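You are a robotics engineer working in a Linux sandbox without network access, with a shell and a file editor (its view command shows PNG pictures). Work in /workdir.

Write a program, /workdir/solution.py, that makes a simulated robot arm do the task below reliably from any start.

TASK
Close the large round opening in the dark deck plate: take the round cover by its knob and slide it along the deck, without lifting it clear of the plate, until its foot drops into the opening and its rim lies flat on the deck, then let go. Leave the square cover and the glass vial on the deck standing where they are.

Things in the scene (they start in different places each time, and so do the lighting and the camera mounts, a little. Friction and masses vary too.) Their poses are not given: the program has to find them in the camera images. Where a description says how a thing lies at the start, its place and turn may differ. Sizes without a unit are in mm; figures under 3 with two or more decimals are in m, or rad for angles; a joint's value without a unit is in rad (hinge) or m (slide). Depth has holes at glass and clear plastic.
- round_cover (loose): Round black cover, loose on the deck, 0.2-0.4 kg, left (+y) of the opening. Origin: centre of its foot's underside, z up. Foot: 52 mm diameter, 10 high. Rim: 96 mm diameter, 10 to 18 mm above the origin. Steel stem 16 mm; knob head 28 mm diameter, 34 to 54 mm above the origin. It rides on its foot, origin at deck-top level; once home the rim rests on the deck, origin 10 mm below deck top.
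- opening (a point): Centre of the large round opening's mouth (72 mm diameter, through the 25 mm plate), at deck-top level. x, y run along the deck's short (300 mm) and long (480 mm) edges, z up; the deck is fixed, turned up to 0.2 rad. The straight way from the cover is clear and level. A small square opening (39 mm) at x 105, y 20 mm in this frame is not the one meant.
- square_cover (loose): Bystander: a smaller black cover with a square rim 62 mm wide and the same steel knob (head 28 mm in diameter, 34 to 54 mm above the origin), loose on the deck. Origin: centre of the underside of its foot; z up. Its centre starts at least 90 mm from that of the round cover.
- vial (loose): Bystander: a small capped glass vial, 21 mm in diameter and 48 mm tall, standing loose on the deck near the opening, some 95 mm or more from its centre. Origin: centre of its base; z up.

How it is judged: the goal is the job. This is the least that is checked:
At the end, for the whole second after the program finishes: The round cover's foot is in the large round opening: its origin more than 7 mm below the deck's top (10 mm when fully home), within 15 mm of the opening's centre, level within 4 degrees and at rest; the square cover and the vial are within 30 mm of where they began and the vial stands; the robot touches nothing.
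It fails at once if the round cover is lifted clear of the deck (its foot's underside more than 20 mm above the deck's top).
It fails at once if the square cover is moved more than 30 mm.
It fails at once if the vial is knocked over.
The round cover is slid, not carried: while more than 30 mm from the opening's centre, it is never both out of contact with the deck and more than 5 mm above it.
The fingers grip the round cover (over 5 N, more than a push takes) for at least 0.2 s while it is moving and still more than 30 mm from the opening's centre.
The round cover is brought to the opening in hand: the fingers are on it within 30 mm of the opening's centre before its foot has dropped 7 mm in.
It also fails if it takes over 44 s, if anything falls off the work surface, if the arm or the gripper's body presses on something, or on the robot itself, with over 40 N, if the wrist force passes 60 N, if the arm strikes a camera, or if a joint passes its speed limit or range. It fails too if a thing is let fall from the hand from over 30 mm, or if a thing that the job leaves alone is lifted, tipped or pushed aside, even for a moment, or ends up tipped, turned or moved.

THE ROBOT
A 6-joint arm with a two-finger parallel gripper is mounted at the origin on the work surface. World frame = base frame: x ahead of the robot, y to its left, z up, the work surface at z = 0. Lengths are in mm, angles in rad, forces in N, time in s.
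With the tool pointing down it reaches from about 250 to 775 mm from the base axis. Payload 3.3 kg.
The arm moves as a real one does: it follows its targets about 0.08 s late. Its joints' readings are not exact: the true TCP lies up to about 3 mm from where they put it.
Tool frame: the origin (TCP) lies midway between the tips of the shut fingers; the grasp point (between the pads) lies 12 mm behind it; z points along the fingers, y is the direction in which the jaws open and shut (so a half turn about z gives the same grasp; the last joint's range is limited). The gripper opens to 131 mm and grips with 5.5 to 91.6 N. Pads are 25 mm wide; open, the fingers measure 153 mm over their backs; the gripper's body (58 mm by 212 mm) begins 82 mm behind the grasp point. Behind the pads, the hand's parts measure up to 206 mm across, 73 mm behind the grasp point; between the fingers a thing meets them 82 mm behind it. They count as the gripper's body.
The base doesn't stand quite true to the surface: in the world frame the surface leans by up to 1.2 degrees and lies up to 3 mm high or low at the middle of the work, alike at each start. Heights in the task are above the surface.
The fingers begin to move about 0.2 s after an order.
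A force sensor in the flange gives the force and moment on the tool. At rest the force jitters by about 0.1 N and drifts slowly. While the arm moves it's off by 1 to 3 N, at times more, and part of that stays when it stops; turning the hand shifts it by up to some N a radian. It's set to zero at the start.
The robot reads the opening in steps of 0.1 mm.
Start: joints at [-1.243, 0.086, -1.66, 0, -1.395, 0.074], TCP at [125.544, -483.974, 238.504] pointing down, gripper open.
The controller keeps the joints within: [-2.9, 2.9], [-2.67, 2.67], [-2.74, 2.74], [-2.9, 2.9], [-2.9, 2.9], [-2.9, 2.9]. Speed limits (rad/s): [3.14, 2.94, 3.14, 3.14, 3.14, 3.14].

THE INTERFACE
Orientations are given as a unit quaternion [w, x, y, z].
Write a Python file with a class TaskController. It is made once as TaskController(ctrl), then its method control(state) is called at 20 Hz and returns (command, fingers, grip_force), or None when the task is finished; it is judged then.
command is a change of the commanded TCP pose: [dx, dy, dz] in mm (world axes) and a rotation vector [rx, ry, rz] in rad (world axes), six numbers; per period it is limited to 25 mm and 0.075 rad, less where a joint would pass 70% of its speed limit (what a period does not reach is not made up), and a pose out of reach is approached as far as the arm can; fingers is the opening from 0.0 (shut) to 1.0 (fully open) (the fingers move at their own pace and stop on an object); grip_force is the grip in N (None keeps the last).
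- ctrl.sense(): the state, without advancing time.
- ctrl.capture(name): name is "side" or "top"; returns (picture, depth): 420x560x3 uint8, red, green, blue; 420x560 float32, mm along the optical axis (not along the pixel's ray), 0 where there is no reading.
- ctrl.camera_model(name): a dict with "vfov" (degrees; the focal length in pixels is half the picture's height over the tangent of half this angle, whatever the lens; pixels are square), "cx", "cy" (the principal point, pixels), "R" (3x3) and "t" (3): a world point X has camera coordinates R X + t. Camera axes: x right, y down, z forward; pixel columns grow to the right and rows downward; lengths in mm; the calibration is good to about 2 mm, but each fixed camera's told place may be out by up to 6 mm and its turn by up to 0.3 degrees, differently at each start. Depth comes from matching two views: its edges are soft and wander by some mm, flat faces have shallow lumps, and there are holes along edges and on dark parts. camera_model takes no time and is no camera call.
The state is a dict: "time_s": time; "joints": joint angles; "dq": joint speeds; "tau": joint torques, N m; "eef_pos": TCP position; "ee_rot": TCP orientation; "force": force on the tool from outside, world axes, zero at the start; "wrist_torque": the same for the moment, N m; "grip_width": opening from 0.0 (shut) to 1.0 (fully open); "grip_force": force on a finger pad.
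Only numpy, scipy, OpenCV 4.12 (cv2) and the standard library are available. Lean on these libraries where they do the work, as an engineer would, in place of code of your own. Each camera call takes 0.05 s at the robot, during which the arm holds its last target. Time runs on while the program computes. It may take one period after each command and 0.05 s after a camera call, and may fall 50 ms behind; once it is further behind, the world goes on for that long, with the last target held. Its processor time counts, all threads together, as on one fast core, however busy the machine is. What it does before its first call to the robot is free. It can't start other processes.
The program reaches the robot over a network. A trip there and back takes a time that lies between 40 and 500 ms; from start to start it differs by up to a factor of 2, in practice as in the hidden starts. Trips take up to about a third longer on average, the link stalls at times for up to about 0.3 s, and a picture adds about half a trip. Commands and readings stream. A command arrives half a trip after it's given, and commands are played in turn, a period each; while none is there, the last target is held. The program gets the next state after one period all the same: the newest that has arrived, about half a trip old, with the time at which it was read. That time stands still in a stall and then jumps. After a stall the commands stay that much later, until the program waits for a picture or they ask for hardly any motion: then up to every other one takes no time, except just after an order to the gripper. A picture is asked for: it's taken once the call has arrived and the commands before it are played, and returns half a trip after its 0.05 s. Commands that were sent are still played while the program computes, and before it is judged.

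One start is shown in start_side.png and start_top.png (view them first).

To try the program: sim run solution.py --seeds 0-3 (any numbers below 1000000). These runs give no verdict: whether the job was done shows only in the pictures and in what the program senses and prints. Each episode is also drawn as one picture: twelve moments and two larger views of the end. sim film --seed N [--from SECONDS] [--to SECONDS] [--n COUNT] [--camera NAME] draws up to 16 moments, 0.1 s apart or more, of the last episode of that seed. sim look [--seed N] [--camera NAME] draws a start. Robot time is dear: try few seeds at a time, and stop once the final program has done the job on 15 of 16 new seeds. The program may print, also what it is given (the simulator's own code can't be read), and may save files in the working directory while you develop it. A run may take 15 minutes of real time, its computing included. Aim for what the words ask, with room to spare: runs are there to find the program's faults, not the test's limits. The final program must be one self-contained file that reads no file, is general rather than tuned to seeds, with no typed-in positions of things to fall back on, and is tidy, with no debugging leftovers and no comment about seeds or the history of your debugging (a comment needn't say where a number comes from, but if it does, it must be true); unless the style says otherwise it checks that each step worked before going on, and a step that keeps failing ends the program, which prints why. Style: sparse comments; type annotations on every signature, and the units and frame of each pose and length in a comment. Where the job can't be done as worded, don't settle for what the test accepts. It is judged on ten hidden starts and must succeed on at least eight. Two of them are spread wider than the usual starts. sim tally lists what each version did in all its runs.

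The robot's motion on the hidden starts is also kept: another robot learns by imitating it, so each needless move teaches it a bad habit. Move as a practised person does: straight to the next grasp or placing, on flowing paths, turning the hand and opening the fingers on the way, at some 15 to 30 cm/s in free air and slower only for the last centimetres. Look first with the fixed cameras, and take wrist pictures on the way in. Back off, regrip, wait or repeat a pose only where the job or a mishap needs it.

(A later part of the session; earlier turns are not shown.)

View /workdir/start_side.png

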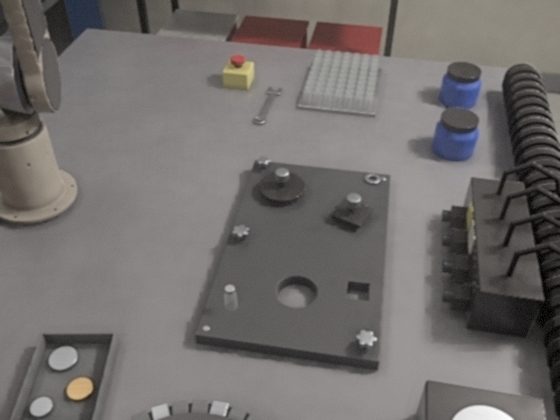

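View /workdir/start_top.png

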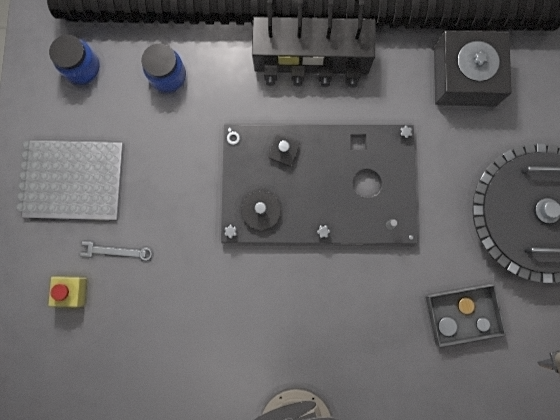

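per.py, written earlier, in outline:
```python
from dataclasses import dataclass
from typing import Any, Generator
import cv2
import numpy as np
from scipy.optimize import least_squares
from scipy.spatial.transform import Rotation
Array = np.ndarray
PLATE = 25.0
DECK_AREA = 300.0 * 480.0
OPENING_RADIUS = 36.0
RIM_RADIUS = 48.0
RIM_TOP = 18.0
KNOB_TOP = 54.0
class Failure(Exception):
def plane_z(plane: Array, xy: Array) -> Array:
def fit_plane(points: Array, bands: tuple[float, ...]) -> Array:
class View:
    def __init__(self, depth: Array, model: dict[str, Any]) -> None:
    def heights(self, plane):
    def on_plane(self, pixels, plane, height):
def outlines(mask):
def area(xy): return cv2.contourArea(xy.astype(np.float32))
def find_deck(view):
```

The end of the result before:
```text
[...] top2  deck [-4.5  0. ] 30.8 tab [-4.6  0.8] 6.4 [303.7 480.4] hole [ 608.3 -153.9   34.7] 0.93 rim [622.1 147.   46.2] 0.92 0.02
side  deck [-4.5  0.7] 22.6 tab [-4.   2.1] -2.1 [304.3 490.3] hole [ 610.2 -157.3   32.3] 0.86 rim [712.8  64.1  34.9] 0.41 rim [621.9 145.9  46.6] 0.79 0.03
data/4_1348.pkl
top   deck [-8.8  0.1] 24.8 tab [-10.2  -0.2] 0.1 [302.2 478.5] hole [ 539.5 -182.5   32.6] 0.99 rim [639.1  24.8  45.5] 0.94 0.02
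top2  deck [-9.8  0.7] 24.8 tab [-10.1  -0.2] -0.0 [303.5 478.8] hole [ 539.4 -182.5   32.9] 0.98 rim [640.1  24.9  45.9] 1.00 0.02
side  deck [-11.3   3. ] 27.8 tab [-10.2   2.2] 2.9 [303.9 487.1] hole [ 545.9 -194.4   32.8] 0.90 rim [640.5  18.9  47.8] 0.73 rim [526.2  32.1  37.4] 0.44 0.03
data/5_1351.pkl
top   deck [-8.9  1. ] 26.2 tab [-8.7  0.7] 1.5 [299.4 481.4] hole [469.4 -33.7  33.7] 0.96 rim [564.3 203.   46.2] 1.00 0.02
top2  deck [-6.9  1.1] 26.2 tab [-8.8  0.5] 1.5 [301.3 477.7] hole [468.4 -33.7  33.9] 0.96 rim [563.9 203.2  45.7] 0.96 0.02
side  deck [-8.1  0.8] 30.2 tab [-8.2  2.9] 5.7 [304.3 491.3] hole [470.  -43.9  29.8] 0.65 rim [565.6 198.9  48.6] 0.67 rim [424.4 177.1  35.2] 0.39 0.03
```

```bash
cd /workdir; mkdir -p log; sed '/^if __name__/,$d' per.py > exp.py; cat >> exp.py <<'E'
import pickle, os
def look(c,n):
    im,dep=c.capture(n); v=View(dep,c.camera_model(n)); pl,ins,tab,s=find_deck(v); h=v.heights(pl); out={'pl':pl}
    for nm, mask, hh, r in (('hole', ins & (h < -10), 0, 36), ('rim', (cv2.dilate(ins.astype(np.uint8),np.ones((15,15)))>0) & (h > 10), 18, 48)):
        b=[(abs(area(xy)/(np.pi*r*r)-1),circle(xy,r,xy.mean(0))[0][:2]) for xy in (v.on_plane(o,pl,hh) for o in outlines(mask))]
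        out[nm]=min(b,key=lambda x:x[0])[1]
    return out,(im,dep,c.camera_model(n))
class TaskController:
    def __init__(s,c):
        s.c=c; s.g=None; s.log=[]; s.f=1.0; s.F=12.0; s.ph=''; s.pics={}
    def control(s,st):
        s.st=st
        if s.g is None:
            s.p=st['eef_pos'].copy(); s.R=Rotation.from_quat(st['ee_rot'],scalar_first=True); s.g=s.run()
        r=next(s.g,None)
        s.log.append((s.ph,s.p.copy(),st))
        if r is None: pickle.dump((s.log,s.pics),open(f'/workdir/log/{s.name}.pkl','wb'))
        return r
    def step(s,p,R=None):
        R=R or s.R
        cmd=np.r_[p-s.p,(R*s.R.inv()).as_rotvec()]; s.p=p.copy(); s.R=R
        return cmd,s.f,s.F
    def move(s,p,T,R=None):
        p0=s.p.copy(); R0=s.R; rv=((R if R is not None else R0)*R0.inv()).as_rotvec(); n=int(T*20)
        for i in range(1,n+1):
            u=i/n; u=u**3*(10-15*u+6*u*u)
            cmdR=Rotation.from_rotvec(rv*u)*R0
            q=p0+(p-p0)*u
            cmd=np.r_[q-s.p,(cmdR*s.R.inv()).as_rotvec()]; s.p=q; s.R=cmdR
            yield cmd,s.f,s.F
    def snap(s,k):
        s.pics[k]={n:(*s.c.capture(n),s.c.camera_model(n)) for n in ('top','side')}
    def run(s):
        a,pa=look(s.c,'top'); b,pb=look(s.c,'side'); s.pics['start']={'top':pa,'side':pb}
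        pl=(a['pl']+b['pl'])/2; k=(a['rim']+b['rim']+[0,1])/2; way=a['hole']-a['rim']; s.name=f'{k[0]:.0f}_{k[1]:.0f}'
        print(s.name,a,b)
        d=way/np.linalg.norm(way); y=np.r_[d,0]; z=np.array([pl[0],pl[1],-1]); z/=np.linalg.norm(z); y-=z*(y@z); y/=np.linalg.norm(y)
        R=min((Rotation.from_matrix(np.c_[np.cross(y*g,z),y*g,z]) for g in (1,-1)),key=lambda r:(r*Rotation.from_rotvec([0,0,-1.3])*s.R.inv()).magnitude() if 0 else (r*(Rotation.from_rotvec([0,0,1.3])*s.R).inv()).magnitude())
        g=np.r_[k,plane_z(pl,k)+30]; s.f=0.5; s.ph='go'
        yield from s.move(g+[0,0,50],3.5,R)
        yield from s.move(s.p,0.3); s.snap('hover')
        yield from s.move(g,1); s.f=0; s.ph='close'
        yield from s.move(g,1.5); s.snap('grip'); s.ph='press'
        for i in range(4):
            yield from s.move(s.p-[0,0,0.3],0.1)
            yield from s.move(s.p,0.4)
        s.ph='slide'
        yield from s.move(s.p+np.r_[way,way@pl[:2]],3.0)
        yield from s.move(s.p,0.5); s.snap('over'); s.ph='down'
        yield from s.move(s.p-[0,0,11],1.5)
        yield from s.move(s.p,0.5); s.ph='open'; s.f=0.5
        yield from s.move(s.p,1.0); s.ph='up'
        yield from s.move(s.p+[0,0,80],1.0)
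        yield from s.move(s.p,0.3); s.snap('end')
E
sim run exp.py --seeds 0-1 --film; ls pics log
cat > plot.py <<'E'
import pickle,sys,numpy as np
np.set_printoptions(precision=2,suppress=True,linewidth=200)
log,p=pickle.load(open(sys.argv[1],'rb'))
for i,(ph,c,s) in enumerate(log):
    if ph=='go' and i%6 : continue
    if ph in('slide','down','press','up') and i%2: continue
    print(ph,f"{s['time_s']:.2f}",c,s['eef_pos'],s['force'],s['wrist_torque'],f"{s['grip_width']*131:.1f} {s['grip_force']:.1f}")
E
python3 plot.py $(ls log/*|head -1)
```

```text
seed 0: ran (18.78 s, 0.05 s of it while the program computed)
  peaks (forces smoothed over 0.04 s; joint_speed as a share of its limit): {'wrist_N': 18.41, 'joint_speed': 0.29}
  printed:
    483_48 {'pl': array([-1.02052326e-02,  1.36527947e-03,  3.12479459e+01]), 'hole': array([ 501.78379097, -124.59069283]), 'rim': array([485.73550351,  50.40945204])} {'pl': array([-1.25222427e-02,  4.22340579e-03,  3.38049881e+01]), 'hole': array([ 499.23569167, -134.54748041]), 'rim': array([479.27401185,  44.39480524])}
seed 1: ran (18.69 s)
  peaks (forces smoothed over 0.04 s; joint_speed as a share of its limit): {'wrist_N': 19.11, 'joint_speed': 0.23}
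  printed:
    617_-68 {'pl': array([-7.51086345e-03,  7.30315007e-03,  2.86827340e+01]), 'hole': array([ 557.13783116, -156.5371537 ]), 'rim': array([613.31222833, -61.55539476])} {'pl': array([-1.36122610e-02,  4.24022337e-04,  3.00104319e+01]), 'hole': array([ 565.55445977, -175.64221012]), 'rim': array([621.14446133, -76.44396772])}
seed 0 drawn, picture: /workdir/pics/film_8_0.png
seed 1 drawn, picture: /workdir/pics/film_8_1.png
2 run
log:
483_48.pkl
617_-68.pkl

pics:
film_8_0.png
film_8_1.png
go 0.00 [ 125.51 -483.74  238.08] [ 125.5  -483.76  238.09] [0. 0. 0.] [-0. -0.  0.] 131.0 0.0
go 0.57 [ 128.56 -479.2   236.97] [ 125.49 -483.74  238.07] [-0.07 -0.31 -0.1 ] [-0.   -0.   -0.01] 130.7 0.0
go 0.87 [ 142.47 -458.48  231.86] [ 130.68 -475.25  235.87] [-0.69 -0.97 -0.45] [-0.04  0.02 -0.  ] 71.1 0.0
go 1.17 [ 170.98 -416.03  221.41] [ 149.59 -448.04  229.63] [-0.55 -0.51 -0.57] [-0.02  0.04  0.  ] 65.6 0.0
go 1.47 [ 213.45 -352.77  205.84] [ 182.48 -398.95  217.65] [-1.36 -0.41 -0.29] [-0.03  0.07  0.  ] 65.6 0.0
go 1.77 [ 266.09 -274.4   186.54] [ 228.16 -330.49  200.96] [-2.72  1.62 -0.99] [-0.03  0.08 -0.  ] 65.6 0.0
go 2.07 [ 323.09 -189.51  165.63] [ 282.4  -249.42  181.21] [-2.81 -1.46 -0.61] [-0.03  0.12  0.01] 65.6 0.0
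go 2.37 [ 377.88 -107.91  145.54] [ 339.86 -165.12  162.91] [-4.38 -1.    0.19] [-0.07  0.11  0.03] 65.6 0.0
go 2.67 [424.28 -38.8  128.53] [389.48 -86.09 140.78] [-4.54 -1.34 -0.44] [-0.02  0.15  0.01] 65.6 0.0
go 2.97 [457.7   10.96 116.27] [432.51 -22.36 125.15] [-4.44 -1.47  0.7 ] [-0.05  0.16  0.05] 65.6 0.0
go 3.27 [476.31  38.67 109.45] [463.52  22.02 114.4 ] [-4.92 -2.5   0.52] [-0.06  0.15  0.05] 65.6 0.0
go 3.57 [482.24  47.51 107.27] [478.78  42.53 108.72] [-5.4  -3.64 -0.19] [-0.09  0.17  0.05] 65.6 0.0
go 3.86 [482.5   47.9  107.18] [482.38  47.44 107.68] [-5.58 -3.3   0.06] [-0.12  0.2   0.05] 65.6 0.0
go 4.47 [482.5   47.9  105.85] [482.47  47.52 107.5 ] [-5.75 -3.21 -0.55] [-0.13  0.19  0.06] 65.6 0.0
go 4.76 [482.5   47.9   86.83] [485.78  48.34 103.56] [-5.22 -3.42  0.82] [-0.11  0.16  0.04] 65.6 0.0
go 5.06 [482.5   47.9   62.35] [482.71  47.88  75.69] [-5.36 -3.61 -0.65] [-0.1   0.17  0.05] 65.6 0.0
close 5.36 [482.5   47.9   57.18] [482.24  47.76  58.01] [-5.56 -2.7   0.05] [-0.1   0.19  0.05] 65.6 0.0
close 5.41 [482.5   47.9   57.18] [482.34  47.78  57.49] [-5.6  -2.58 -0.34] [-0.09  0.18  0.05] 65.6 0.0
close 5.46 [482.5   47.9   57.18] [482.47  47.8   57.44] [-5.49 -3.23  0.38] [-0.1   0.17  0.06] 65.6 0.0
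close 5.51 [482.5   47.9   57.18] [482.52  47.82  57.44] [-5.45 -2.99  0.32] [-0.1   0.18  0.05] 65.6 0.0
close 5.56 [482.5   47.9   57.18] [482.51  47.81  57.43] [-5.33 -3.03  0.24] [-0.1   0.17  0.03] 65.6 0.0
close 5.61 [482.5   47.9   57.18] [482.52  47.82  57.44] [-5.36 -2.9   0.31] [-0.11  0.17  0.05] 65.6 0.0
close 5.67 [482.5   47.9   57.18] [482.52  47.81  57.43] [-5.5  -3.    0.38] [-0.11  0.17  0.04] 60.4 0.0
close 5.72 [482.5   47.9   57.18] [482.51  47.8   57.42] [-5.48 -2.75 -0.09] [-0.1   0.19  0.06] 51.1 0.0
close 5.76 [482.5   47.9   57.18] [482.52  47.82  57.44] [-5.38 -3.02  0.1 ] [-0.11  0.19  0.05] 42.0 0.0
close 5.81 [482.5   47.9   57.18] [482.51  47.84  57.43] [-5.37 -2.65  0.03] [-0.11  0.2   0.05] 30.7 0.0
close 5.86 [482.5   47.9   57.18] [482.51  47.82  57.43] [-5.27 -3.3   0.61] [-0.1   0.18  0.04] 27.7 12.0
close 5.92 [482.5   47.9   57.18] [482.52  47.83  57.44] [-5.1  -3.16  0.48] [-0.15  0.17  0.05] 27.7 12.0
close 5.96 [482.5   47.9   57.18] [482.51  47.84  57.43] [-5.45 -3.06  0.26] [-0.15  0.17  0.05] 27.7 12.0
close 6.01 [482.5   47.9   57.18] [482.51  47.82  57.43] [-5.42 -3.19  0.53] [-0.14  0.18  0.04] 27.7 12.0
close 6.05 [482.5   47.9   57.18] [482.51  47.82  57.43] [-5.36 -3.4   0.61] [-0.16  0.18  0.05] 27.7 12.0
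close 6.11 [482.5   47.9   57.18] [482.51  47.83  57.43] [-5.32 -3.4   0.71] [-0.16  0.18  0.05] 27.7 12.0
close 6.16 [482.5   47.9   57.18] [482.52  47.82  57.43] [-5.23 -3.21  0.52] [-0.15  0.18  0.04] 27.7 12.0
close 6.22 [482.5   47.9   57.18] [482.5   47.82  57.42] [-5.41 -3.28  0.5 ] [-0.16  0.18  0.04] 27.7 12.0
close 6.26 [482.5   47.9   57.18] [482.52  47.85  57.44] [-5.29 -3.2   0.48] [-0.17  0.17  0.05] 27.7 12.0
close 6.32 [482.5   47.9   57.18] [482.49  47.82  57.42] [-5.19 -3.35  0.36] [-0.15  0.17  0.05] 27.7 12.0
close 6.36 [482.5   47.9   57.18] [482.51  47.84  57.43] [-5.25 -3.27  0.37] [-0.16  0.19  0.05] 27.7 12.0
close 6.41 [482.5   47.9   57.18] [482.51  47.83  57.42] [-5.22 -3.17  0.46] [-0.16  0.18  0.05] 27.7 12.0
close 6.46 [482.5   47.9   57.18] [482.51  47.85  57.43] [-5.31 -3.34  0.39] [-0.15  0.17  0.06] 27.7 12.0
close 6.51 [482.5   47.9   57.18] [482.51  47.83  57.43] [-5.41 -3.36  0.54] [-0.15  0.18  0.04] 27.7 12.0
close 6.57 [482.5   47.9   57.18] [482.5   47.83  57.42] [-5.29 -3.43  0.32] [-0.16  0.18  0.05] 27.7 12.0
close 6.60 [482.5   47.9   57.18] [482.52  47.84  57.44] [-5.23 -3.33  0.59] [-0.15  0.17  0.06] 27.7 12.0
close 6.66 [482.5   47.9   57.18] [482.52  47.82  57.44] [-5.35 -3.12  0.61] [-0.16  0.18  0.05] 27.7 12.0
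close 6.71 [482.5   47.9   57.18] [482.51  47.83  57.43] [-5.55 -3.23  0.32] [-0.15  0.18  0.05] 27.7 12.0
close 6.77 [482.5   47.9   57.18] [482.5   47.82  57.43] [-5.27 -3.38  0.54] [-0.16  0.18  0.05] 27.7 12.0
close 6.81 [482.5   47.9   57.18] [482.51  47.82  57.43] [-5.14 -3.44  0.45] [-0.16  0.18  0.05] 27.7 12.0
press 6.86 [482.5   47.9   57.03] [482.52  47.84  57.44] [-5.59 -3.26  0.46] [-0.16  0.18  0.05] 27.7 12.0
press 7.22 [482.5   47.9   56.88] [482.51  47.84  57.43] [-5.36 -3.22  0.57] [-0.15  0.18  0.04] 27.7 12.0
press 7.33 [482.5   47.9   56.88] [482.53  47.83  57.41] [-5.73 -3.01  4.49] [-0.12  0.32  0.05] 27.7 12.0
press 7.42 [482.5   47.9   56.88] [482.51  47.82  57.4 ] [-6.25 -3.14  4.28] [-0.14  0.4   0.05] 27.7 12.0
press 7.53 [482.5   47.9   56.88] [482.52  47.83  57.41] [-6.42 -3.23  4.6 ] [-0.14  0.44  0.04] 27.7 12.0
press 7.62 [482.5   47.9   56.73] [482.53  47.84  57.41] [-6.69 -3.17  4.96] [-0.16  0.51  0.05] 27.7 12.0
press 7.72 [482.5   47.9   56.58] [482.54  47.84  57.39] [-6.94 -3.18  7.48] [-0.12  0.54  0.04] 27.7 12.0
press 7.82 [482.5   47.9   56.58] [482.54  47.83  57.4 ] [-7.37 -2.93  7.84] [-0.15  0.68  0.04] 27.7 12.0
press 7.92 [482.5   47.9   56.58] [482.64  47.84  57.38] [-7.11 -2.86  7.75] [-0.15  0.62  0.05] 27.7 12.0
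press 8.03 [482.5   47.9   56.58] [482.63  47.86  57.38] [-6.96 -3.41  7.78] [-0.15  0.62  0.04] 27.7 12.0
press 8.12 [482.5   47.9   56.43] [482.64  47.86  57.39] [-7.06 -3.18  7.7 ] [-0.17  0.62  0.05] 27.7 12.0
press 8.23 [482.5   47.9   56.28] [482.64  47.85  57.39] [-6.83 -3.15  7.84] [-0.17  0.62  0.05] 27.7 12.0
press 8.32 [482.5   47.9   56.28] [482.64  47.83  57.37] [-7.39 -3.75  8.09] [-0.18  0.67  0.05] 27.7 12.0
press 8.42 [482.5   47.9   56.28] [482.74  47.87  57.37] [-7.37 -3.22 10.44] [-0.18  0.72  0.05] 27.7 12.0
press 8.53 [482.5   47.9   56.28] [482.74  47.87  57.38] [-7.67 -3.3  10.49] [-0.18  0.74  0.04] 27.7 12.0
press 8.62 [482.5   47.9   56.13] [482.73  47.86  57.36] [-7.39 -3.39 10.44] [-0.17  0.73  0.03] 27.7 12.0
press 8.72 [482.5   47.9   55.98] [482.74  47.86  57.37] [-7.35 -3.26 10.43] [-0.17  0.72  0.05] 27.7 12.0
press 8.83 [482.5   47.9   55.98] [482.75  47.86  57.37] [-7.54 -3.37 10.53] [-0.16  0.74  0.05] 27.7 12.0
press 8.93 [482.5   47.9   55.98] [482.92  47.89  57.37] [-7.88 -3.42 10.5 ] [-0.2   0.73  0.06] 27.7 12.0
press 9.03 [482.5   47.9   55.98] [482.94  47.89  57.36] [-7.53 -3.43 10.75] [-0.19  0.74  0.06] 27.7 12.0
slide 9.12 [482.51  47.89  55.98] [482.94  47.89  57.38] [-7.66 -3.27 10.84] [-0.19  0.75  0.05] 27.7 12.0
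slide 9.22 [482.52  47.7   55.98] [482.92  47.89  57.37] [-7.68 -3.63 10.74] [-0.19  0.75  0.04] 27.7 12.0
slide 9.32 [482.59  47.01  55.97] [482.93  47.89  57.36] [-7.69 -3.36 10.61] [-0.19  0.74  0.05] 27.7 12.0
slide 9.43 [482.72  45.59  55.97] [482.92  47.89  57.36] [-7.62 -3.31 10.68] [-0.17  0.72  0.04] 27.7 12.0
slide 9.53 [482.93  43.25  55.96] [483.01  47.89  57.37] [-7.27 -2.38 10.28] [0.02 0.69 0.03] 27.7 12.0
slide 9.62 [483.24  39.87  55.95] [483.39  47.25  57.37] [-5.7  -0.46 10.24] [0.39 0.42 0.04] 27.7 12.0
slide 9.73 [483.65  35.39  55.93] [483.8   45.03  57.37] [-5.59 -0.5   9.26] [0.39 0.29 0.04] 27.7 12.0
slide 9.82 [484.17  29.79  55.91] [484.09  41.9   57.37] [-5.11 -0.36  9.2 ] [0.39 0.27 0.02] 27.7 12.0
slide 9.92 [484.78  23.1   55.88] [484.43  37.82  57.37] [-5.67 -0.08  8.82] [0.38 0.28 0.03] 27.7 12.0
slide 10.02 [485.49  15.38  55.85] [484.82  32.27  57.36] [-6.19  0.18  7.96] [0.36 0.28 0.06] 27.7 12.0
slide 10.12 [486.28   6.75  55.82] [485.24  25.04  57.38] [-5.04  0.25  7.69] [0.37 0.25 0.03] 27.7 12.0
slide 10.22 [487.14  -2.68  55.78] [485.58  17.29  57.35] [-6.45  0.05  8.24] [0.32 0.26 0.03] 27.7 12.0
slide 10.33 [488.07 -12.76  55.74] [485.93   7.94  57.3 ] [-5.21  0.83 15.66] [0.67 0.33 0.02] 27.7 12.0
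slide 10.43 [489.03 -23.3   55.7 ] [486.71  -0.61  57.31] [-5.4   0.96 15.74] [0.63 0.36 0.03] 27.7 12.0
slide 10.53 [490.03 -34.13  55.66] [487.89 -10.63  57.29] [-5.87  0.42 16.24] [0.61 0.36 0.02] 27.7 12.0
slide 10.62 [491.03 -45.06  55.62] [489.09 -20.17  57.28] [-5.43  0.11 16.13] [0.63 0.36 0.03] 27.7 12.0
slide 10.73 [492.02 -55.9   55.58] [490.71 -32.75  57.28] [-5.45  0.24 16.43] [0.63 0.37 0.03] 27.7 12.0
slide 10.82 [492.99 -66.44  55.54] [492.04 -42.7   57.27] [-6.09 -0.3  16.54] [0.66 0.4  0.03] 27.7 12.0
slide 10.93 [493.91 -76.51  55.5 ] [493.64 -54.37  57.26] [-5.59  0.08 16.47] [0.67 0.41 0.03] 27.7 12.0
slide 11.03 [494.78 -85.94  55.46] [494.96 -63.99  57.26] [-5.32  0.17 17.74] [0.67 0.34 0.03] 27.7 12.0
slide 11.13 [495.57 -94.58  55.43] [495.97 -74.79  57.25] [-6.03  0.39 17.8 ] [0.69 0.39 0.02] 27.7 12.0
slide 11.22 [ 496.28 -102.29   55.4 ] [496.85 -83.36  57.25] [-5.63  1.28 17.87] [0.73 0.37 0.02] 27.7 12.0
slide 11.32 [ 496.89 -108.98   55.38] [497.69 -91.92  57.23] [-6.7   0.53 17.79] [0.8  0.4  0.03] 27.7 12.0
slide 11.43 [ 497.41 -114.58   55.35] [498.41 -99.57  57.17] [-5.02 -0.46 14.55] [0.77 0.3  0.02] 27.7 12.0
slide 11.53 [ 497.82 -119.06   55.34] [ 498.85 -106.2    56.92] [-5.73  0.25 14.25] [0.85 0.32 0.03] 27.7 12.0
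slide 11.62 [ 498.13 -122.44   55.32] [ 499.12 -111.71   56.59] [-5.97 -0.13 13.83] [0.88 0.32 0.03] 27.7 12.0
slide 11.72 [ 498.34 -124.78   55.31] [ 499.21 -116.13   56.22] [-5.17 -0.8  10.8 ] [0.78 0.28 0.02] 27.8 12.0
slide 11.83 [ 498.47 -126.21   55.31] [ 499.27 -119.72   55.8 ] [-5.25 -2.18  4.99] [0.3  0.19 0.02] 27.7 12.0
slide 11.93 [ 498.53 -126.9    55.31] [ 497.98 -122.05   54.67] [-5.04 -3.24 -2.41] [-0.11  0.17  0.05] 27.7 12.0
slide 12.03 [ 498.55 -127.09   55.31] [ 497.48 -124.39   54.4 ] [-5.65 -3.47 -3.28] [-0.13  0.18  0.05] 27.7 12.0
slide 12.12 [ 498.55 -127.1    55.31] [ 498.25 -125.97   54.98] [-5.02 -3.12 -2.57] [-0.11  0.16  0.04] 27.7 12.0
slide 12.22 [ 498.55 -127.1    55.31] [ 498.54 -126.63   55.34] [-5.6  -2.69 -2.73] [-0.11  0.17  0.05] 27.7 12.0
slide 12.32 [ 498.55 -127.1    55.31] [ 498.53 -126.93   55.49] [-5.72 -2.38 -2.78] [-0.09  0.17  0.05] 27.7 12.0
slide 12.43 [ 498.55 -127.1    55.31] [ 498.55 -127.07   55.58] [-5.61 -2.31 -3.01] [-0.11  0.17  0.04] 27.7 12.0
slide 12.53 [ 498.55 -127.1    55.31] [ 498.59 -127.19   55.64] [-5.6  -2.46 -2.82] [-0.08  0.17  0.05] 27.7 12.0
down 12.62 [ 498.55 -127.1    55.3 ] [ 498.6  -127.25   55.67] [-5.47 -2.54 -2.69] [-0.09  0.18  0.05] 27.7 12.0
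down 13.01 [ 498.55 -127.1    55.21] [ 498.6  -127.31   55.72] [-5.26 -2.64 -2.61] [-0.09  0.17  0.03] 27.7 12.0
down 13.11 [ 498.55 -127.1    54.92] [ 498.59 -127.3    55.71] [-5.37 -2.41 -2.83] [-0.1   0.16  0.05] 27.7 12.0
down 13.21 [ 498.55 -127.1    54.35] [ 498.56 -127.3    55.63] [-5.37 -2.62 -2.61] [-0.08  0.17  0.04] 27.7 12.0
down 13.31 [ 498.55 -127.1    53.51] [ 498.46 -127.29   55.39] [-5.43 -2.76 -2.77] [-0.09  0.17  0.05] 27.7 12.0
down 13.42 [ 498.55 -127.1    52.43] [ 498.25 -127.25   54.88] [-5.72 -2.47 -2.47] [-0.1   0.18  0.05] 27.7 12.0
down 13.51 [ 498.55 -127.1    51.16] [ 497.99 -127.2    54.28] [-5.79 -2.43 -2.52] [-0.09  0.17  0.05] 27.7 12.0
down 13.60 [ 498.55 -127.1    49.81] [ 498.64 -127.32   53.48] [-5.63 -2.9  -2.76] [-0.1   0.17  0.05] 27.7 12.0
down 13.72 [ 498.55 -127.1    48.45] [ 499.78 -127.52   52.37] [-5.72 -2.77 -2.81] [-0.11  0.17  0.06] 27.7 12.0
down 13.80 [ 498.55 -127.1    47.18] [ 500.19 -127.62   51.35] [-5.48 -3.36 -2.02] [-0.1   0.14  0.04] 27.7 12.0
down 13.91 [ 498.55 -127.1    46.1 ] [ 499.52 -127.48   49.34] [-5.82 -2.96 -2.14] [-0.08  0.18  0.04] 27.7 12.0
down 14.01 [ 498.55 -127.1    45.26] [ 498.95 -127.4    47.68] [-6.19 -2.06  1.55] [-0.12  0.23  0.04] 27.7 11.9
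down 14.12 [ 498.55 -127.1    44.7 ] [ 499.28 -127.47   46.99] [-5.7  -1.96  3.91] [-0.1   0.24  0.03] 27.7 12.0
down 14.21 [ 498.55 -127.1    44.4 ] [ 499.4  -127.55   46.68] [-7.04 -0.5  14.15] [0.27 0.56 0.04] 27.7 12.0
down 14.31 [ 498.55 -127.1    44.31] [ 499.48 -127.6    46.67] [-7.95 -1.15 13.34] [0.14 0.73 0.05] 27.7 12.0
down 14.42 [ 498.55 -127.1    44.31] [ 499.68 -127.71   46.68] [-7.9  -1.24 13.65] [0.12 0.76 0.04] 27.7 12.0
down 14.51 [ 498.55 -127.1    44.31] [ 499.67 -127.71   46.64] [-8.12 -0.78 16.94] [0.23 0.81 0.04] 27.7 12.0
down 14.61 [ 498.55 -127.1    44.31] [ 499.68 -127.72   46.65] [-8.19 -1.03 16.85] [0.21 0.8  0.03] 27.7 12.0
down 14.71 [ 498.55 -127.1    44.31] [ 499.69 -127.73   46.66] [-8.01 -1.04 16.84] [0.23 0.81 0.03] 27.7 12.0
down 14.82 [ 498.55 -127.1    44.31] [ 499.69 -127.74   46.67] [-8.19 -1.07 16.75] [0.23 0.8  0.03] 27.7 12.0
open 14.92 [ 498.55 -127.1    44.31] [ 499.69 -127.72   46.65] [-7.99 -1.13 16.77] [0.23 0.82 0.03] 27.7 12.0
open 14.96 [ 498.55 -127.1    44.31] [ 499.68 -127.71   46.66] [-8.16 -0.83 16.81] [0.22 0.81 0.02] 27.7 12.0
open 15.01 [ 498.55 -127.1    44.31] [ 499.68 -127.72   46.64] [-8.32 -0.99 16.9 ] [0.22 0.81 0.04] 27.7 12.0
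open 15.06 [ 498.55 -127.1    44.31] [ 499.68 -127.71   46.65] [-8.1  -0.65 16.69] [0.23 0.81 0.03] 27.7 12.0
open 15.11 [ 498.55 -127.1    44.31] [ 499.67 -127.71   46.65] [-7.93 -0.93 16.51] [0.22 0.81 0.03] 27.7 12.0
open 15.17 [ 498.55 -127.1    44.31] [ 499.68 -127.72   46.65] [-8.25 -0.98 16.89] [0.23 0.81 0.04] 27.7 12.0
open 15.21 [ 498.55 -127.1    44.31] [ 499.75 -127.72   46.26] [-4.59 -3.3   1.65] [-0.12  0.1   0.05] 31.5 0.0
open 15.25 [ 498.55 -127.1    44.31] [ 499.52 -127.67   45.7 ] [-4.92 -2.74  0.67] [-0.1   0.14  0.06] 38.8 0.0
open 15.31 [ 498.55 -127.1    44.31] [ 498.9  -127.57   45.02] [-5.77 -3.03 -0.29] [-0.11  0.19  0.04] 51.1 0.0
open 15.36 [ 498.55 -127.1    44.31] [ 498.63 -127.52   44.69] [-5.33 -3.28 -0.29] [-0.11  0.18  0.04] 60.3 0.0
open 15.42 [ 498.55 -127.1    44.31] [ 498.55 -127.51   44.58] [-5.81 -3.18 -0.01] [-0.11  0.19  0.05] 63.9 0.0
open 15.45 [ 498.55 -127.1    44.31] [ 498.54 -127.52   44.57] [-5.27 -2.95  0.02] [-0.11  0.19  0.04] 64.7 0.0
open 15.51 [ 498.55 -127.1    44.31] [ 498.55 -127.52   44.57] [-5.46 -3.22 -0.1 ] [-0.11  0.18  0.05] 65.3 0.0
open 15.56 [ 498.55 -127.1    44.31] [ 498.55 -127.51   44.58] [-5.54 -3.32  0.12] [-0.12  0.18  0.03] 65.4 0.0
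open 15.61 [ 498.55 -127.1    44.31] [ 498.56 -127.51   44.58] [-5.64 -3.21 -0.11] [-0.12  0.17  0.04] 65.4 0.0
open 15.66 [ 498.55 -127.1    44.31] [ 498.56 -127.51   44.58] [-5.34 -3.1  -0.29] [-0.11  0.16  0.04] 65.4 0.0
open 15.71 [ 498.55 -127.1    44.31] [ 498.55 -127.51   44.57] [-5.33 -2.93  0.09] [-0.12  0.16  0.05] 65.6 0.0
open 15.76 [ 498.55 -127.1    44.31] [ 498.55 -127.53   44.58] [-5.19 -3.08  0.12] [-0.11  0.16  0.05] 65.6 0.0
open 15.81 [ 498.55 -127.1    44.31] [ 498.54 -127.5    44.56] [-5.44 -3.42 -0.  ] [-0.11  0.19  0.05] 65.6 0.0
open 15.86 [ 498.55 -127.1    44.31] [ 498.56 -127.52   44.58] [-5.46 -3.16 -0.05] [-0.12  0.19  0.06] 65.6 0.0
up 15.91 [ 498.55 -127.1    44.4 ] [ 498.54 -127.52   44.57] [-5.53 -2.86 -0.06] [-0.1   0.17  0.04] 65.6 0.0
up 16.01 [ 498.55 -127.1    46.43] [ 498.54 -127.52   44.56] [-5.39 -3.01  0.01] [-0.12  0.19  0.04] 65.6 0.0
up 16.11 [ 498.55 -127.1    52.59] [ 498.55 -127.5    44.57] [-5.51 -3.19 -0.25] [-0.11  0.18  0.05] 65.6 0.0
up 16.21 [ 498.55 -127.1    63.12] [ 498.31 -127.46   44.69] [-4.83 -3.53 -0.93] [-0.12  0.12  0.05] 65.6 0.0
up 16.31 [ 498.55 -127.1    76.86] [ 494.94 -126.85   48.91] [-6.12 -3.69 -1.46] [-0.09  0.23  0.06] 65.6 0.0
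up 16.40 [ 498.55 -127.1    91.76] [ 495.37 -126.94   60.08] [-6.9  -3.81 -0.61] [-0.11  0.19  0.04] 65.6 0.0
up 16.51 [ 498.55 -127.1   105.49] [ 497.76 -127.36   78.05] [-5.45 -2.18  1.16] [-0.1   0.21  0.03] 65.6 0.0
up 16.62 [ 498.55 -127.1   116.02] [ 499.41 -127.65   90.78] [-5.32 -3.5  -1.33] [-0.12  0.15  0.04] 65.6 0.0
up 16.71 [ 498.55 -127.1   122.18] [ 497.98 -127.4   101.82] [-6.   -1.94 -0.36] [-0.11  0.22  0.06] 65.6 0.0
up 16.81 [ 498.55 -127.1   124.21] [ 498.88 -127.56  114.31] [-5.19 -2.57  0.97] [-0.12  0.18  0.04] 65.6 0.0
up 16.91 [ 498.55 -127.1   124.31] [ 499.38 -127.65  122.36] [-4.82 -3.3   0.32] [-0.12  0.17  0.05] 65.6 0.0
up 17.00 [ 498.55 -127.1   124.31] [ 499.13 -127.61  125.  ] [-5.41 -3.27  0.21] [-0.12  0.17  0.05] 65.6 0.0
up 17.11 [ 498.55 -127.1   124.31] [ 498.78 -127.36  125.07] [-5.47 -2.79  0.12] [-0.1   0.18  0.05] 65.6 0.0
up 17.20 [ 498.55 -127.1   124.31] [ 498.78 -127.36  125.08] [-5.31 -3.13  0.03] [-0.1   0.17  0.05] 65.6 0.0
```

View /workdir/pics/film_8_0.png

```bash
cd /workdir; python3 plot.py log/617_-68.pkl | awk 'NR>14 && NR%2==0' | head -75; cat > v2.py <<'E'
import pickle,glob,cv2,numpy as np
from per import *
rows=[]
for fn in sorted(glob.glob('log/*.pkl')):
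    log,p=pickle.load(open(fn,'rb'))
    for n,sl in (('top',np.s_[90:280,190:460]),('side',np.s_[130:320,160:430])):
        r=[]
        for k in ('hover','grip','end'):
            im,dep,m=p[k][n]; W=View(dep,m).points
            c=cv2.applyColorMap(np.clip((W[...,2]+10)/130*255,0,255).astype(np.uint8),cv2.COLORMAP_TURBO);c[dep==0]=0
            r+=[im[...,::-1][sl]]+([c[sl]] if k!='end' else [])
        rows.append(cv2.resize(np.hstack(r),None,fx=1.5,fy=1.5))
cv2.imwrite('a.png',np.vstack(rows))
E
python3 v2.py
```

View /workdir/a.png

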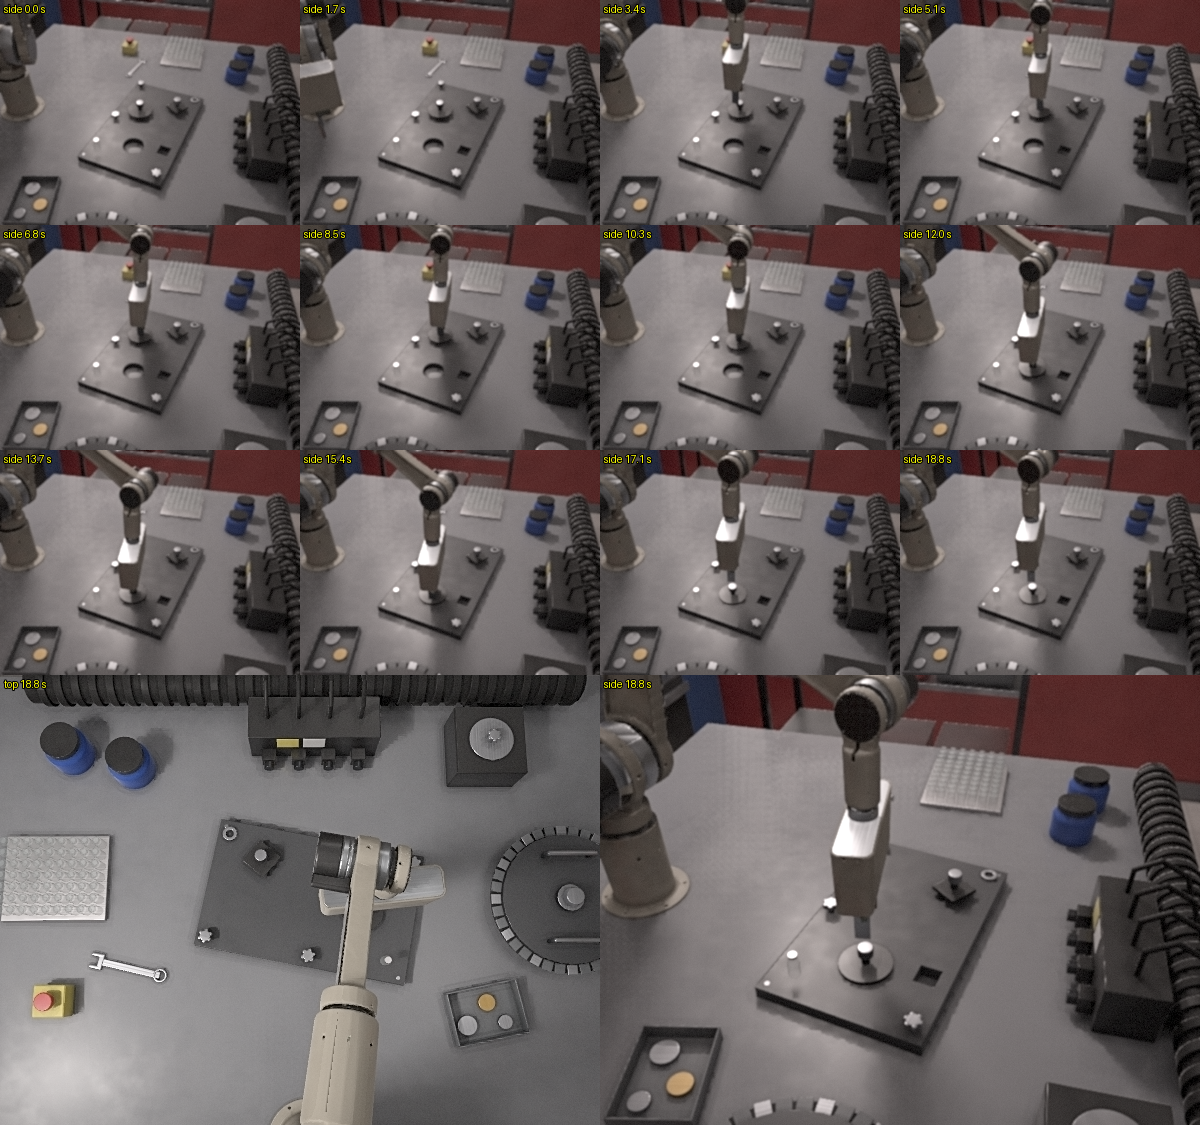

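```text
go 4.98 [617.23 -68.5   57.74] [617.11 -68.63  71.08] [0.55 1.23 0.87] [-0.   -0.01  0.03] 65.6 0.0
close 5.33 [617.23 -68.5   52.56] [617.06 -68.48  52.87] [ 1.06  2.55 -0.17] [ 0.01 -0.01  0.04] 65.6 0.0
close 5.43 [617.23 -68.5   52.56] [617.24 -68.5   52.82] [1.51 2.21 0.44] [ 0.01 -0.02  0.05] 65.6 0.0
close 5.54 [617.23 -68.5   52.56] [617.26 -68.52  52.83] [1.51 2.45 0.58] [ 0.01 -0.01  0.03] 65.6 0.0
close 5.63 [617.23 -68.5   52.56] [617.26 -68.51  52.82] [1.49 2.42 0.39] [-0.01 -0.02  0.04] 52.7 0.0
close 5.72 [617.23 -68.5   52.56] [617.3  -68.51  52.81] [2.77 1.03 0.28] [-0.12 -0.16  0.05] 32.6 0.0
close 5.83 [617.23 -68.5   52.56] [617.36 -68.49  52.81] [1.15 2.02 0.77] [-0.02  0.02  0.03] 27.6 12.0
close 5.94 [617.23 -68.5   52.56] [617.37 -68.46  52.82] [1.06 2.17 0.82] [-0.02  0.02  0.04] 27.6 12.0
close 6.03 [617.23 -68.5   52.56] [617.37 -68.5   52.81] [1.05 1.93 0.81] [-0.03  0.01  0.03] 27.6 12.0
close 6.13 [617.23 -68.5   52.56] [617.35 -68.48  52.81] [1.34 2.21 0.72] [-0.02  0.01  0.04] 27.6 12.0
close 6.24 [617.23 -68.5   52.56] [617.35 -68.46  52.8 ] [1.22 1.96 0.7 ] [-0.01  0.02  0.05] 27.6 12.0
close 6.33 [617.23 -68.5   52.56] [617.36 -68.49  52.83] [1.   2.41 0.67] [-0.02  0.02  0.05] 27.6 12.0
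close 6.43 [617.23 -68.5   52.56] [617.36 -68.48  52.81] [1.37 2.42 0.87] [-0.02  0.01  0.03] 27.6 12.0
close 6.53 [617.23 -68.5   52.56] [617.36 -68.47  52.81] [1.02 2.17 0.54] [-0.01  0.02  0.04] 27.6 12.0
close 6.63 [617.23 -68.5   52.56] [617.36 -68.47  52.81] [1.17 2.21 0.64] [-0.01  0.03  0.04] 27.6 12.0
close 6.73 [617.23 -68.5   52.56] [617.37 -68.46  52.81] [0.96 2.06 0.78] [-0.02  0.02  0.04] 27.6 12.0
press 7.13 [617.23 -68.5   52.26] [617.36 -68.48  52.81] [1.11 2.13 0.86] [-0.01  0.02  0.04] 27.6 12.0
press 7.33 [617.23 -68.5   52.26] [617.36 -68.48  52.79] [1.19 2.31 3.28] [0.01 0.   0.05] 27.6 12.0
press 7.53 [617.23 -68.5   52.11] [617.36 -68.48  52.8 ] [1.18 2.24 3.03] [0.03 0.   0.05] 27.6 12.0
press 7.73 [617.23 -68.5   51.96] [617.36 -68.49  52.75] [0.27 2.63 7.56] [0.06 0.2  0.04] 27.6 12.0
press 7.92 [617.23 -68.5   51.96] [617.36 -68.47  52.77] [0.1  2.49 7.55] [0.07 0.23 0.04] 27.6 12.0
press 8.13 [617.23 -68.5   51.66] [617.36 -68.48  52.75] [0.17 2.61 7.56] [0.06 0.24 0.05] 27.6 12.0
press 8.33 [617.23 -68.5   51.66] [617.36 -68.49  52.75] [0.27 2.47 7.62] [0.07 0.23 0.04] 27.6 12.0
press 8.53 [617.23 -68.5   51.51] [617.36 -68.5   52.76] [0.19 2.42 7.78] [0.07 0.22 0.03] 27.6 12.0
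press 8.73 [617.23 -68.5   51.36] [617.57 -68.5   52.76] [-0.17  2.15  7.55] [0.01 0.33 0.04] 27.6 12.0
press 8.93 [617.23 -68.5   51.36] [617.63 -68.51  52.75] [-0.58  2.23  7.71] [-0.01  0.35  0.04] 27.6 12.0
slide 9.14 [617.16 -68.61  51.36] [617.59 -68.52  52.73] [-0.24  2.42  7.76] [-0.01  0.36  0.05] 27.6 12.0
slide 9.33 [616.49 -69.76  51.37] [617.62 -68.5   52.74] [-0.1   2.52 10.96] [0.03 0.3  0.03] 27.6 12.0
slide 9.54 [614.65 -72.86  51.37] [617.61 -68.52  52.63] [-0.01  3.61 20.33] [ 0.2   0.3  -0.01] 27.6 12.0
slide 9.73 [611.41 -78.33  51.39] [616.93 -70.67  52.67] [ 3.29  5.48 17.73] [ 0.57 -0.34  0.05] 27.6 12.0
slide 9.93 [606.79 -86.15  51.41] [613.68 -76.27  52.68] [ 3.5   5.59 17.05] [ 0.55 -0.36  0.04] 27.6 12.0
slide 10.13 [600.99 -95.96  51.43] [609.03 -84.23  52.71] [ 3.72  5.2  17.72] [ 0.55 -0.36  0.06] 27.6 12.0
slide 10.34 [ 594.37 -107.15   51.46] [602.95 -94.58  52.74] [ 3.93  4.74 17.35] [ 0.58 -0.38  0.05] 27.6 12.0
slide 10.53 [ 587.39 -118.96   51.48] [ 596.57 -105.41   52.75] [ 3.25  5.1  16.98] [ 0.6  -0.37  0.04] 27.6 12.0
slide 10.74 [ 580.53 -130.56   51.51] [ 589.37 -117.74   52.82] [ 3.49  5.42 17.61] [ 0.59 -0.38  0.05] 27.6 12.0
slide 10.93 [ 574.26 -141.14   51.54] [ 582.86 -128.82   52.86] [ 3.3   5.42 18.28] [ 0.6  -0.38  0.06] 27.6 12.0
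slide 11.14 [ 569.02 -150.02   51.56] [ 576.49 -139.74   52.88] [ 3.36  5.3  17.37] [ 0.71 -0.44  0.05] 27.6 12.0
slide 11.34 [ 565.07 -156.69   51.57] [ 571.08 -148.42   52.54] [ 3.04  5.36 14.41] [ 0.65 -0.46  0.05] 27.6 12.0
slide 11.53 [ 562.55 -160.95   51.58] [ 566.81 -154.6    51.9 ] [ 3.    3.17 11.12] [ 0.56 -0.43  0.05] 27.7 12.0
slide 11.73 [ 561.34 -163.     51.59] [ 563.91 -158.79   51.39] [2.69 3.12 8.82] [ 0.51 -0.41  0.04] 27.7 12.0
slide 11.94 [ 561.06 -163.48   51.59] [ 562.41 -160.69   50.96] [3.01 2.78 6.44] [ 0.44 -0.46  0.01] 27.8 12.1
slide 12.14 [ 561.05 -163.48   51.59] [ 561.95 -161.11   50.69] [2.27 2.2  5.13] [ 0.22 -0.29  0.02] 27.8 12.0
slide 12.33 [ 561.05 -163.48   51.59] [ 560.34 -161.38   49.62] [ 1.48  1.99 -3.61] [-0.01  0.01  0.03] 27.7 12.0
down 12.53 [ 561.05 -163.48   51.59] [ 560.26 -162.8    50.37] [ 1.21  2.29 -3.27] [-0.01 -0.01  0.04] 27.7 12.0
down 12.99 [ 561.05 -163.48   51.2 ] [ 560.42 -163.52   51.23] [ 1.39  2.6  -3.36] [-0.   -0.02  0.04] 27.7 12.0
down 13.19 [ 561.05 -163.48   49.8 ] [ 560.41 -163.56   51.24] [ 1.2   2.53 -3.71] [-0.   -0.02  0.05] 27.7 12.0
down 13.40 [ 561.05 -163.48   47.45] [ 560.44 -163.57   51.23] [ 0.79  2.48 -3.43] [0.03 0.05 0.05] 27.7 12.0
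down 13.60 [ 561.05 -163.48   44.73] [ 561.82 -163.87   49.95] [ 1.37  2.02 -3.41] [ 0.01 -0.    0.03] 27.7 12.0
down 13.79 [ 561.05 -163.48   42.38] [ 561.06 -163.7    45.49] [ 1.75  2.35 -4.1 ] [0.01 0.   0.06] 27.7 12.0
down 13.99 [ 561.05 -163.48   40.98] [ 561.4  -163.79   43.27] [1.37 3.2  1.52] [-0.03  0.15  0.01] 27.6 11.9
down 14.19 [ 561.05 -163.48   40.59] [ 561.72 -163.97   42.1 ] [1.24 3.61 8.39] [0.1  0.12 0.02] 27.6 12.0
down 14.39 [ 561.05 -163.48   40.59] [ 561.72 -163.98   42.09] [1.34 3.82 9.08] [0.12 0.12 0.05] 27.6 12.0
down 14.59 [ 561.05 -163.48   40.59] [ 561.71 -163.96   42.07] [1.26 3.82 9.2 ] [0.12 0.14 0.06] 27.6 12.0
open 14.79 [ 561.05 -163.48   40.59] [ 561.72 -163.98   42.08] [1.24 3.66 9.23] [0.12 0.14 0.03] 27.6 12.0
open 14.89 [ 561.05 -163.48   40.59] [ 561.72 -163.97   42.09] [1.27 3.82 8.96] [0.12 0.14 0.04] 27.6 12.0
open 15.00 [ 561.05 -163.48   40.59] [ 561.72 -163.97   42.08] [1.24 3.74 9.13] [0.13 0.13 0.05] 27.6 12.0
open 15.10 [ 561.05 -163.48   40.59] [ 561.65 -163.96   41.83] [1.79 1.65 1.19] [-0.   -0.05  0.04] 31.3 0.0
open 15.20 [ 561.05 -163.48   40.59] [ 561.06 -163.82   41.01] [ 1.43  2.08 -0.28] [ 0.02 -0.01  0.05] 51.1 0.0
open 15.29 [ 561.05 -163.48   40.59] [ 560.9  -163.8    40.77] [ 1.53  2.24 -0.03] [ 0.01 -0.03  0.04] 63.3 0.0
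open 15.39 [ 561.05 -163.48   40.59] [ 560.91 -163.8    40.77] [ 1.33  2.24 -0.08] [ 0.   -0.01  0.05] 65.2 0.0
open 15.49 [ 561.05 -163.48   40.59] [ 560.9  -163.81   40.77] [ 1.53  2.26 -0.11] [-0.   -0.01  0.04] 65.4 0.0
open 15.53 [ 561.05 -163.48   40.59] [ 560.91 -163.79   40.76] [ 1.44  2.32 -0.18] [ 0.02 -0.01  0.04] 65.4 0.0
open 15.70 [ 561.05 -163.48   40.59] [ 560.89 -163.79   40.76] [ 1.49  2.04 -0.17] [ 0.01 -0.01  0.05] 65.6 0.0
up 15.79 [ 561.05 -163.48   40.68] [ 560.89 -163.79   40.75] [ 1.59  2.23 -0.01] [ 0.02 -0.01  0.07] 65.6 0.0
up 15.99 [ 561.05 -163.48   48.87] [ 560.9  -163.79   40.77] [ 1.56  2.14 -0.1 ] [ 0.01 -0.02  0.04] 65.6 0.0
up 16.20 [ 561.05 -163.48   73.14] [ 558.07 -163.16   43.43] [ 0.12  2.64 -1.42] [0.01 0.03 0.03] 65.6 0.0
up 16.39 [ 561.05 -163.48  101.78] [ 559.73 -163.52   69.74] [ 1.98  2.95 -0.35] [ 0.   -0.02  0.04] 65.6 0.0
up 16.60 [ 561.05 -163.48  118.46] [ 561.59 -163.93  102.76] [ 1.17  2.32 -0.14] [ 0.01 -0.01  0.04] 65.6 0.0
up 16.79 [ 561.05 -163.48  120.59] [ 561.63 -163.94  119.19] [1.25 2.18 0.3 ] [ 0.01 -0.    0.04] 65.6 0.0
up 16.99 [ 561.05 -163.48  120.59] [ 561.14 -163.81  121.17] [ 1.34  2.26 -0.39] [ 0.03 -0.01  0.04] 65.6 0.0
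```

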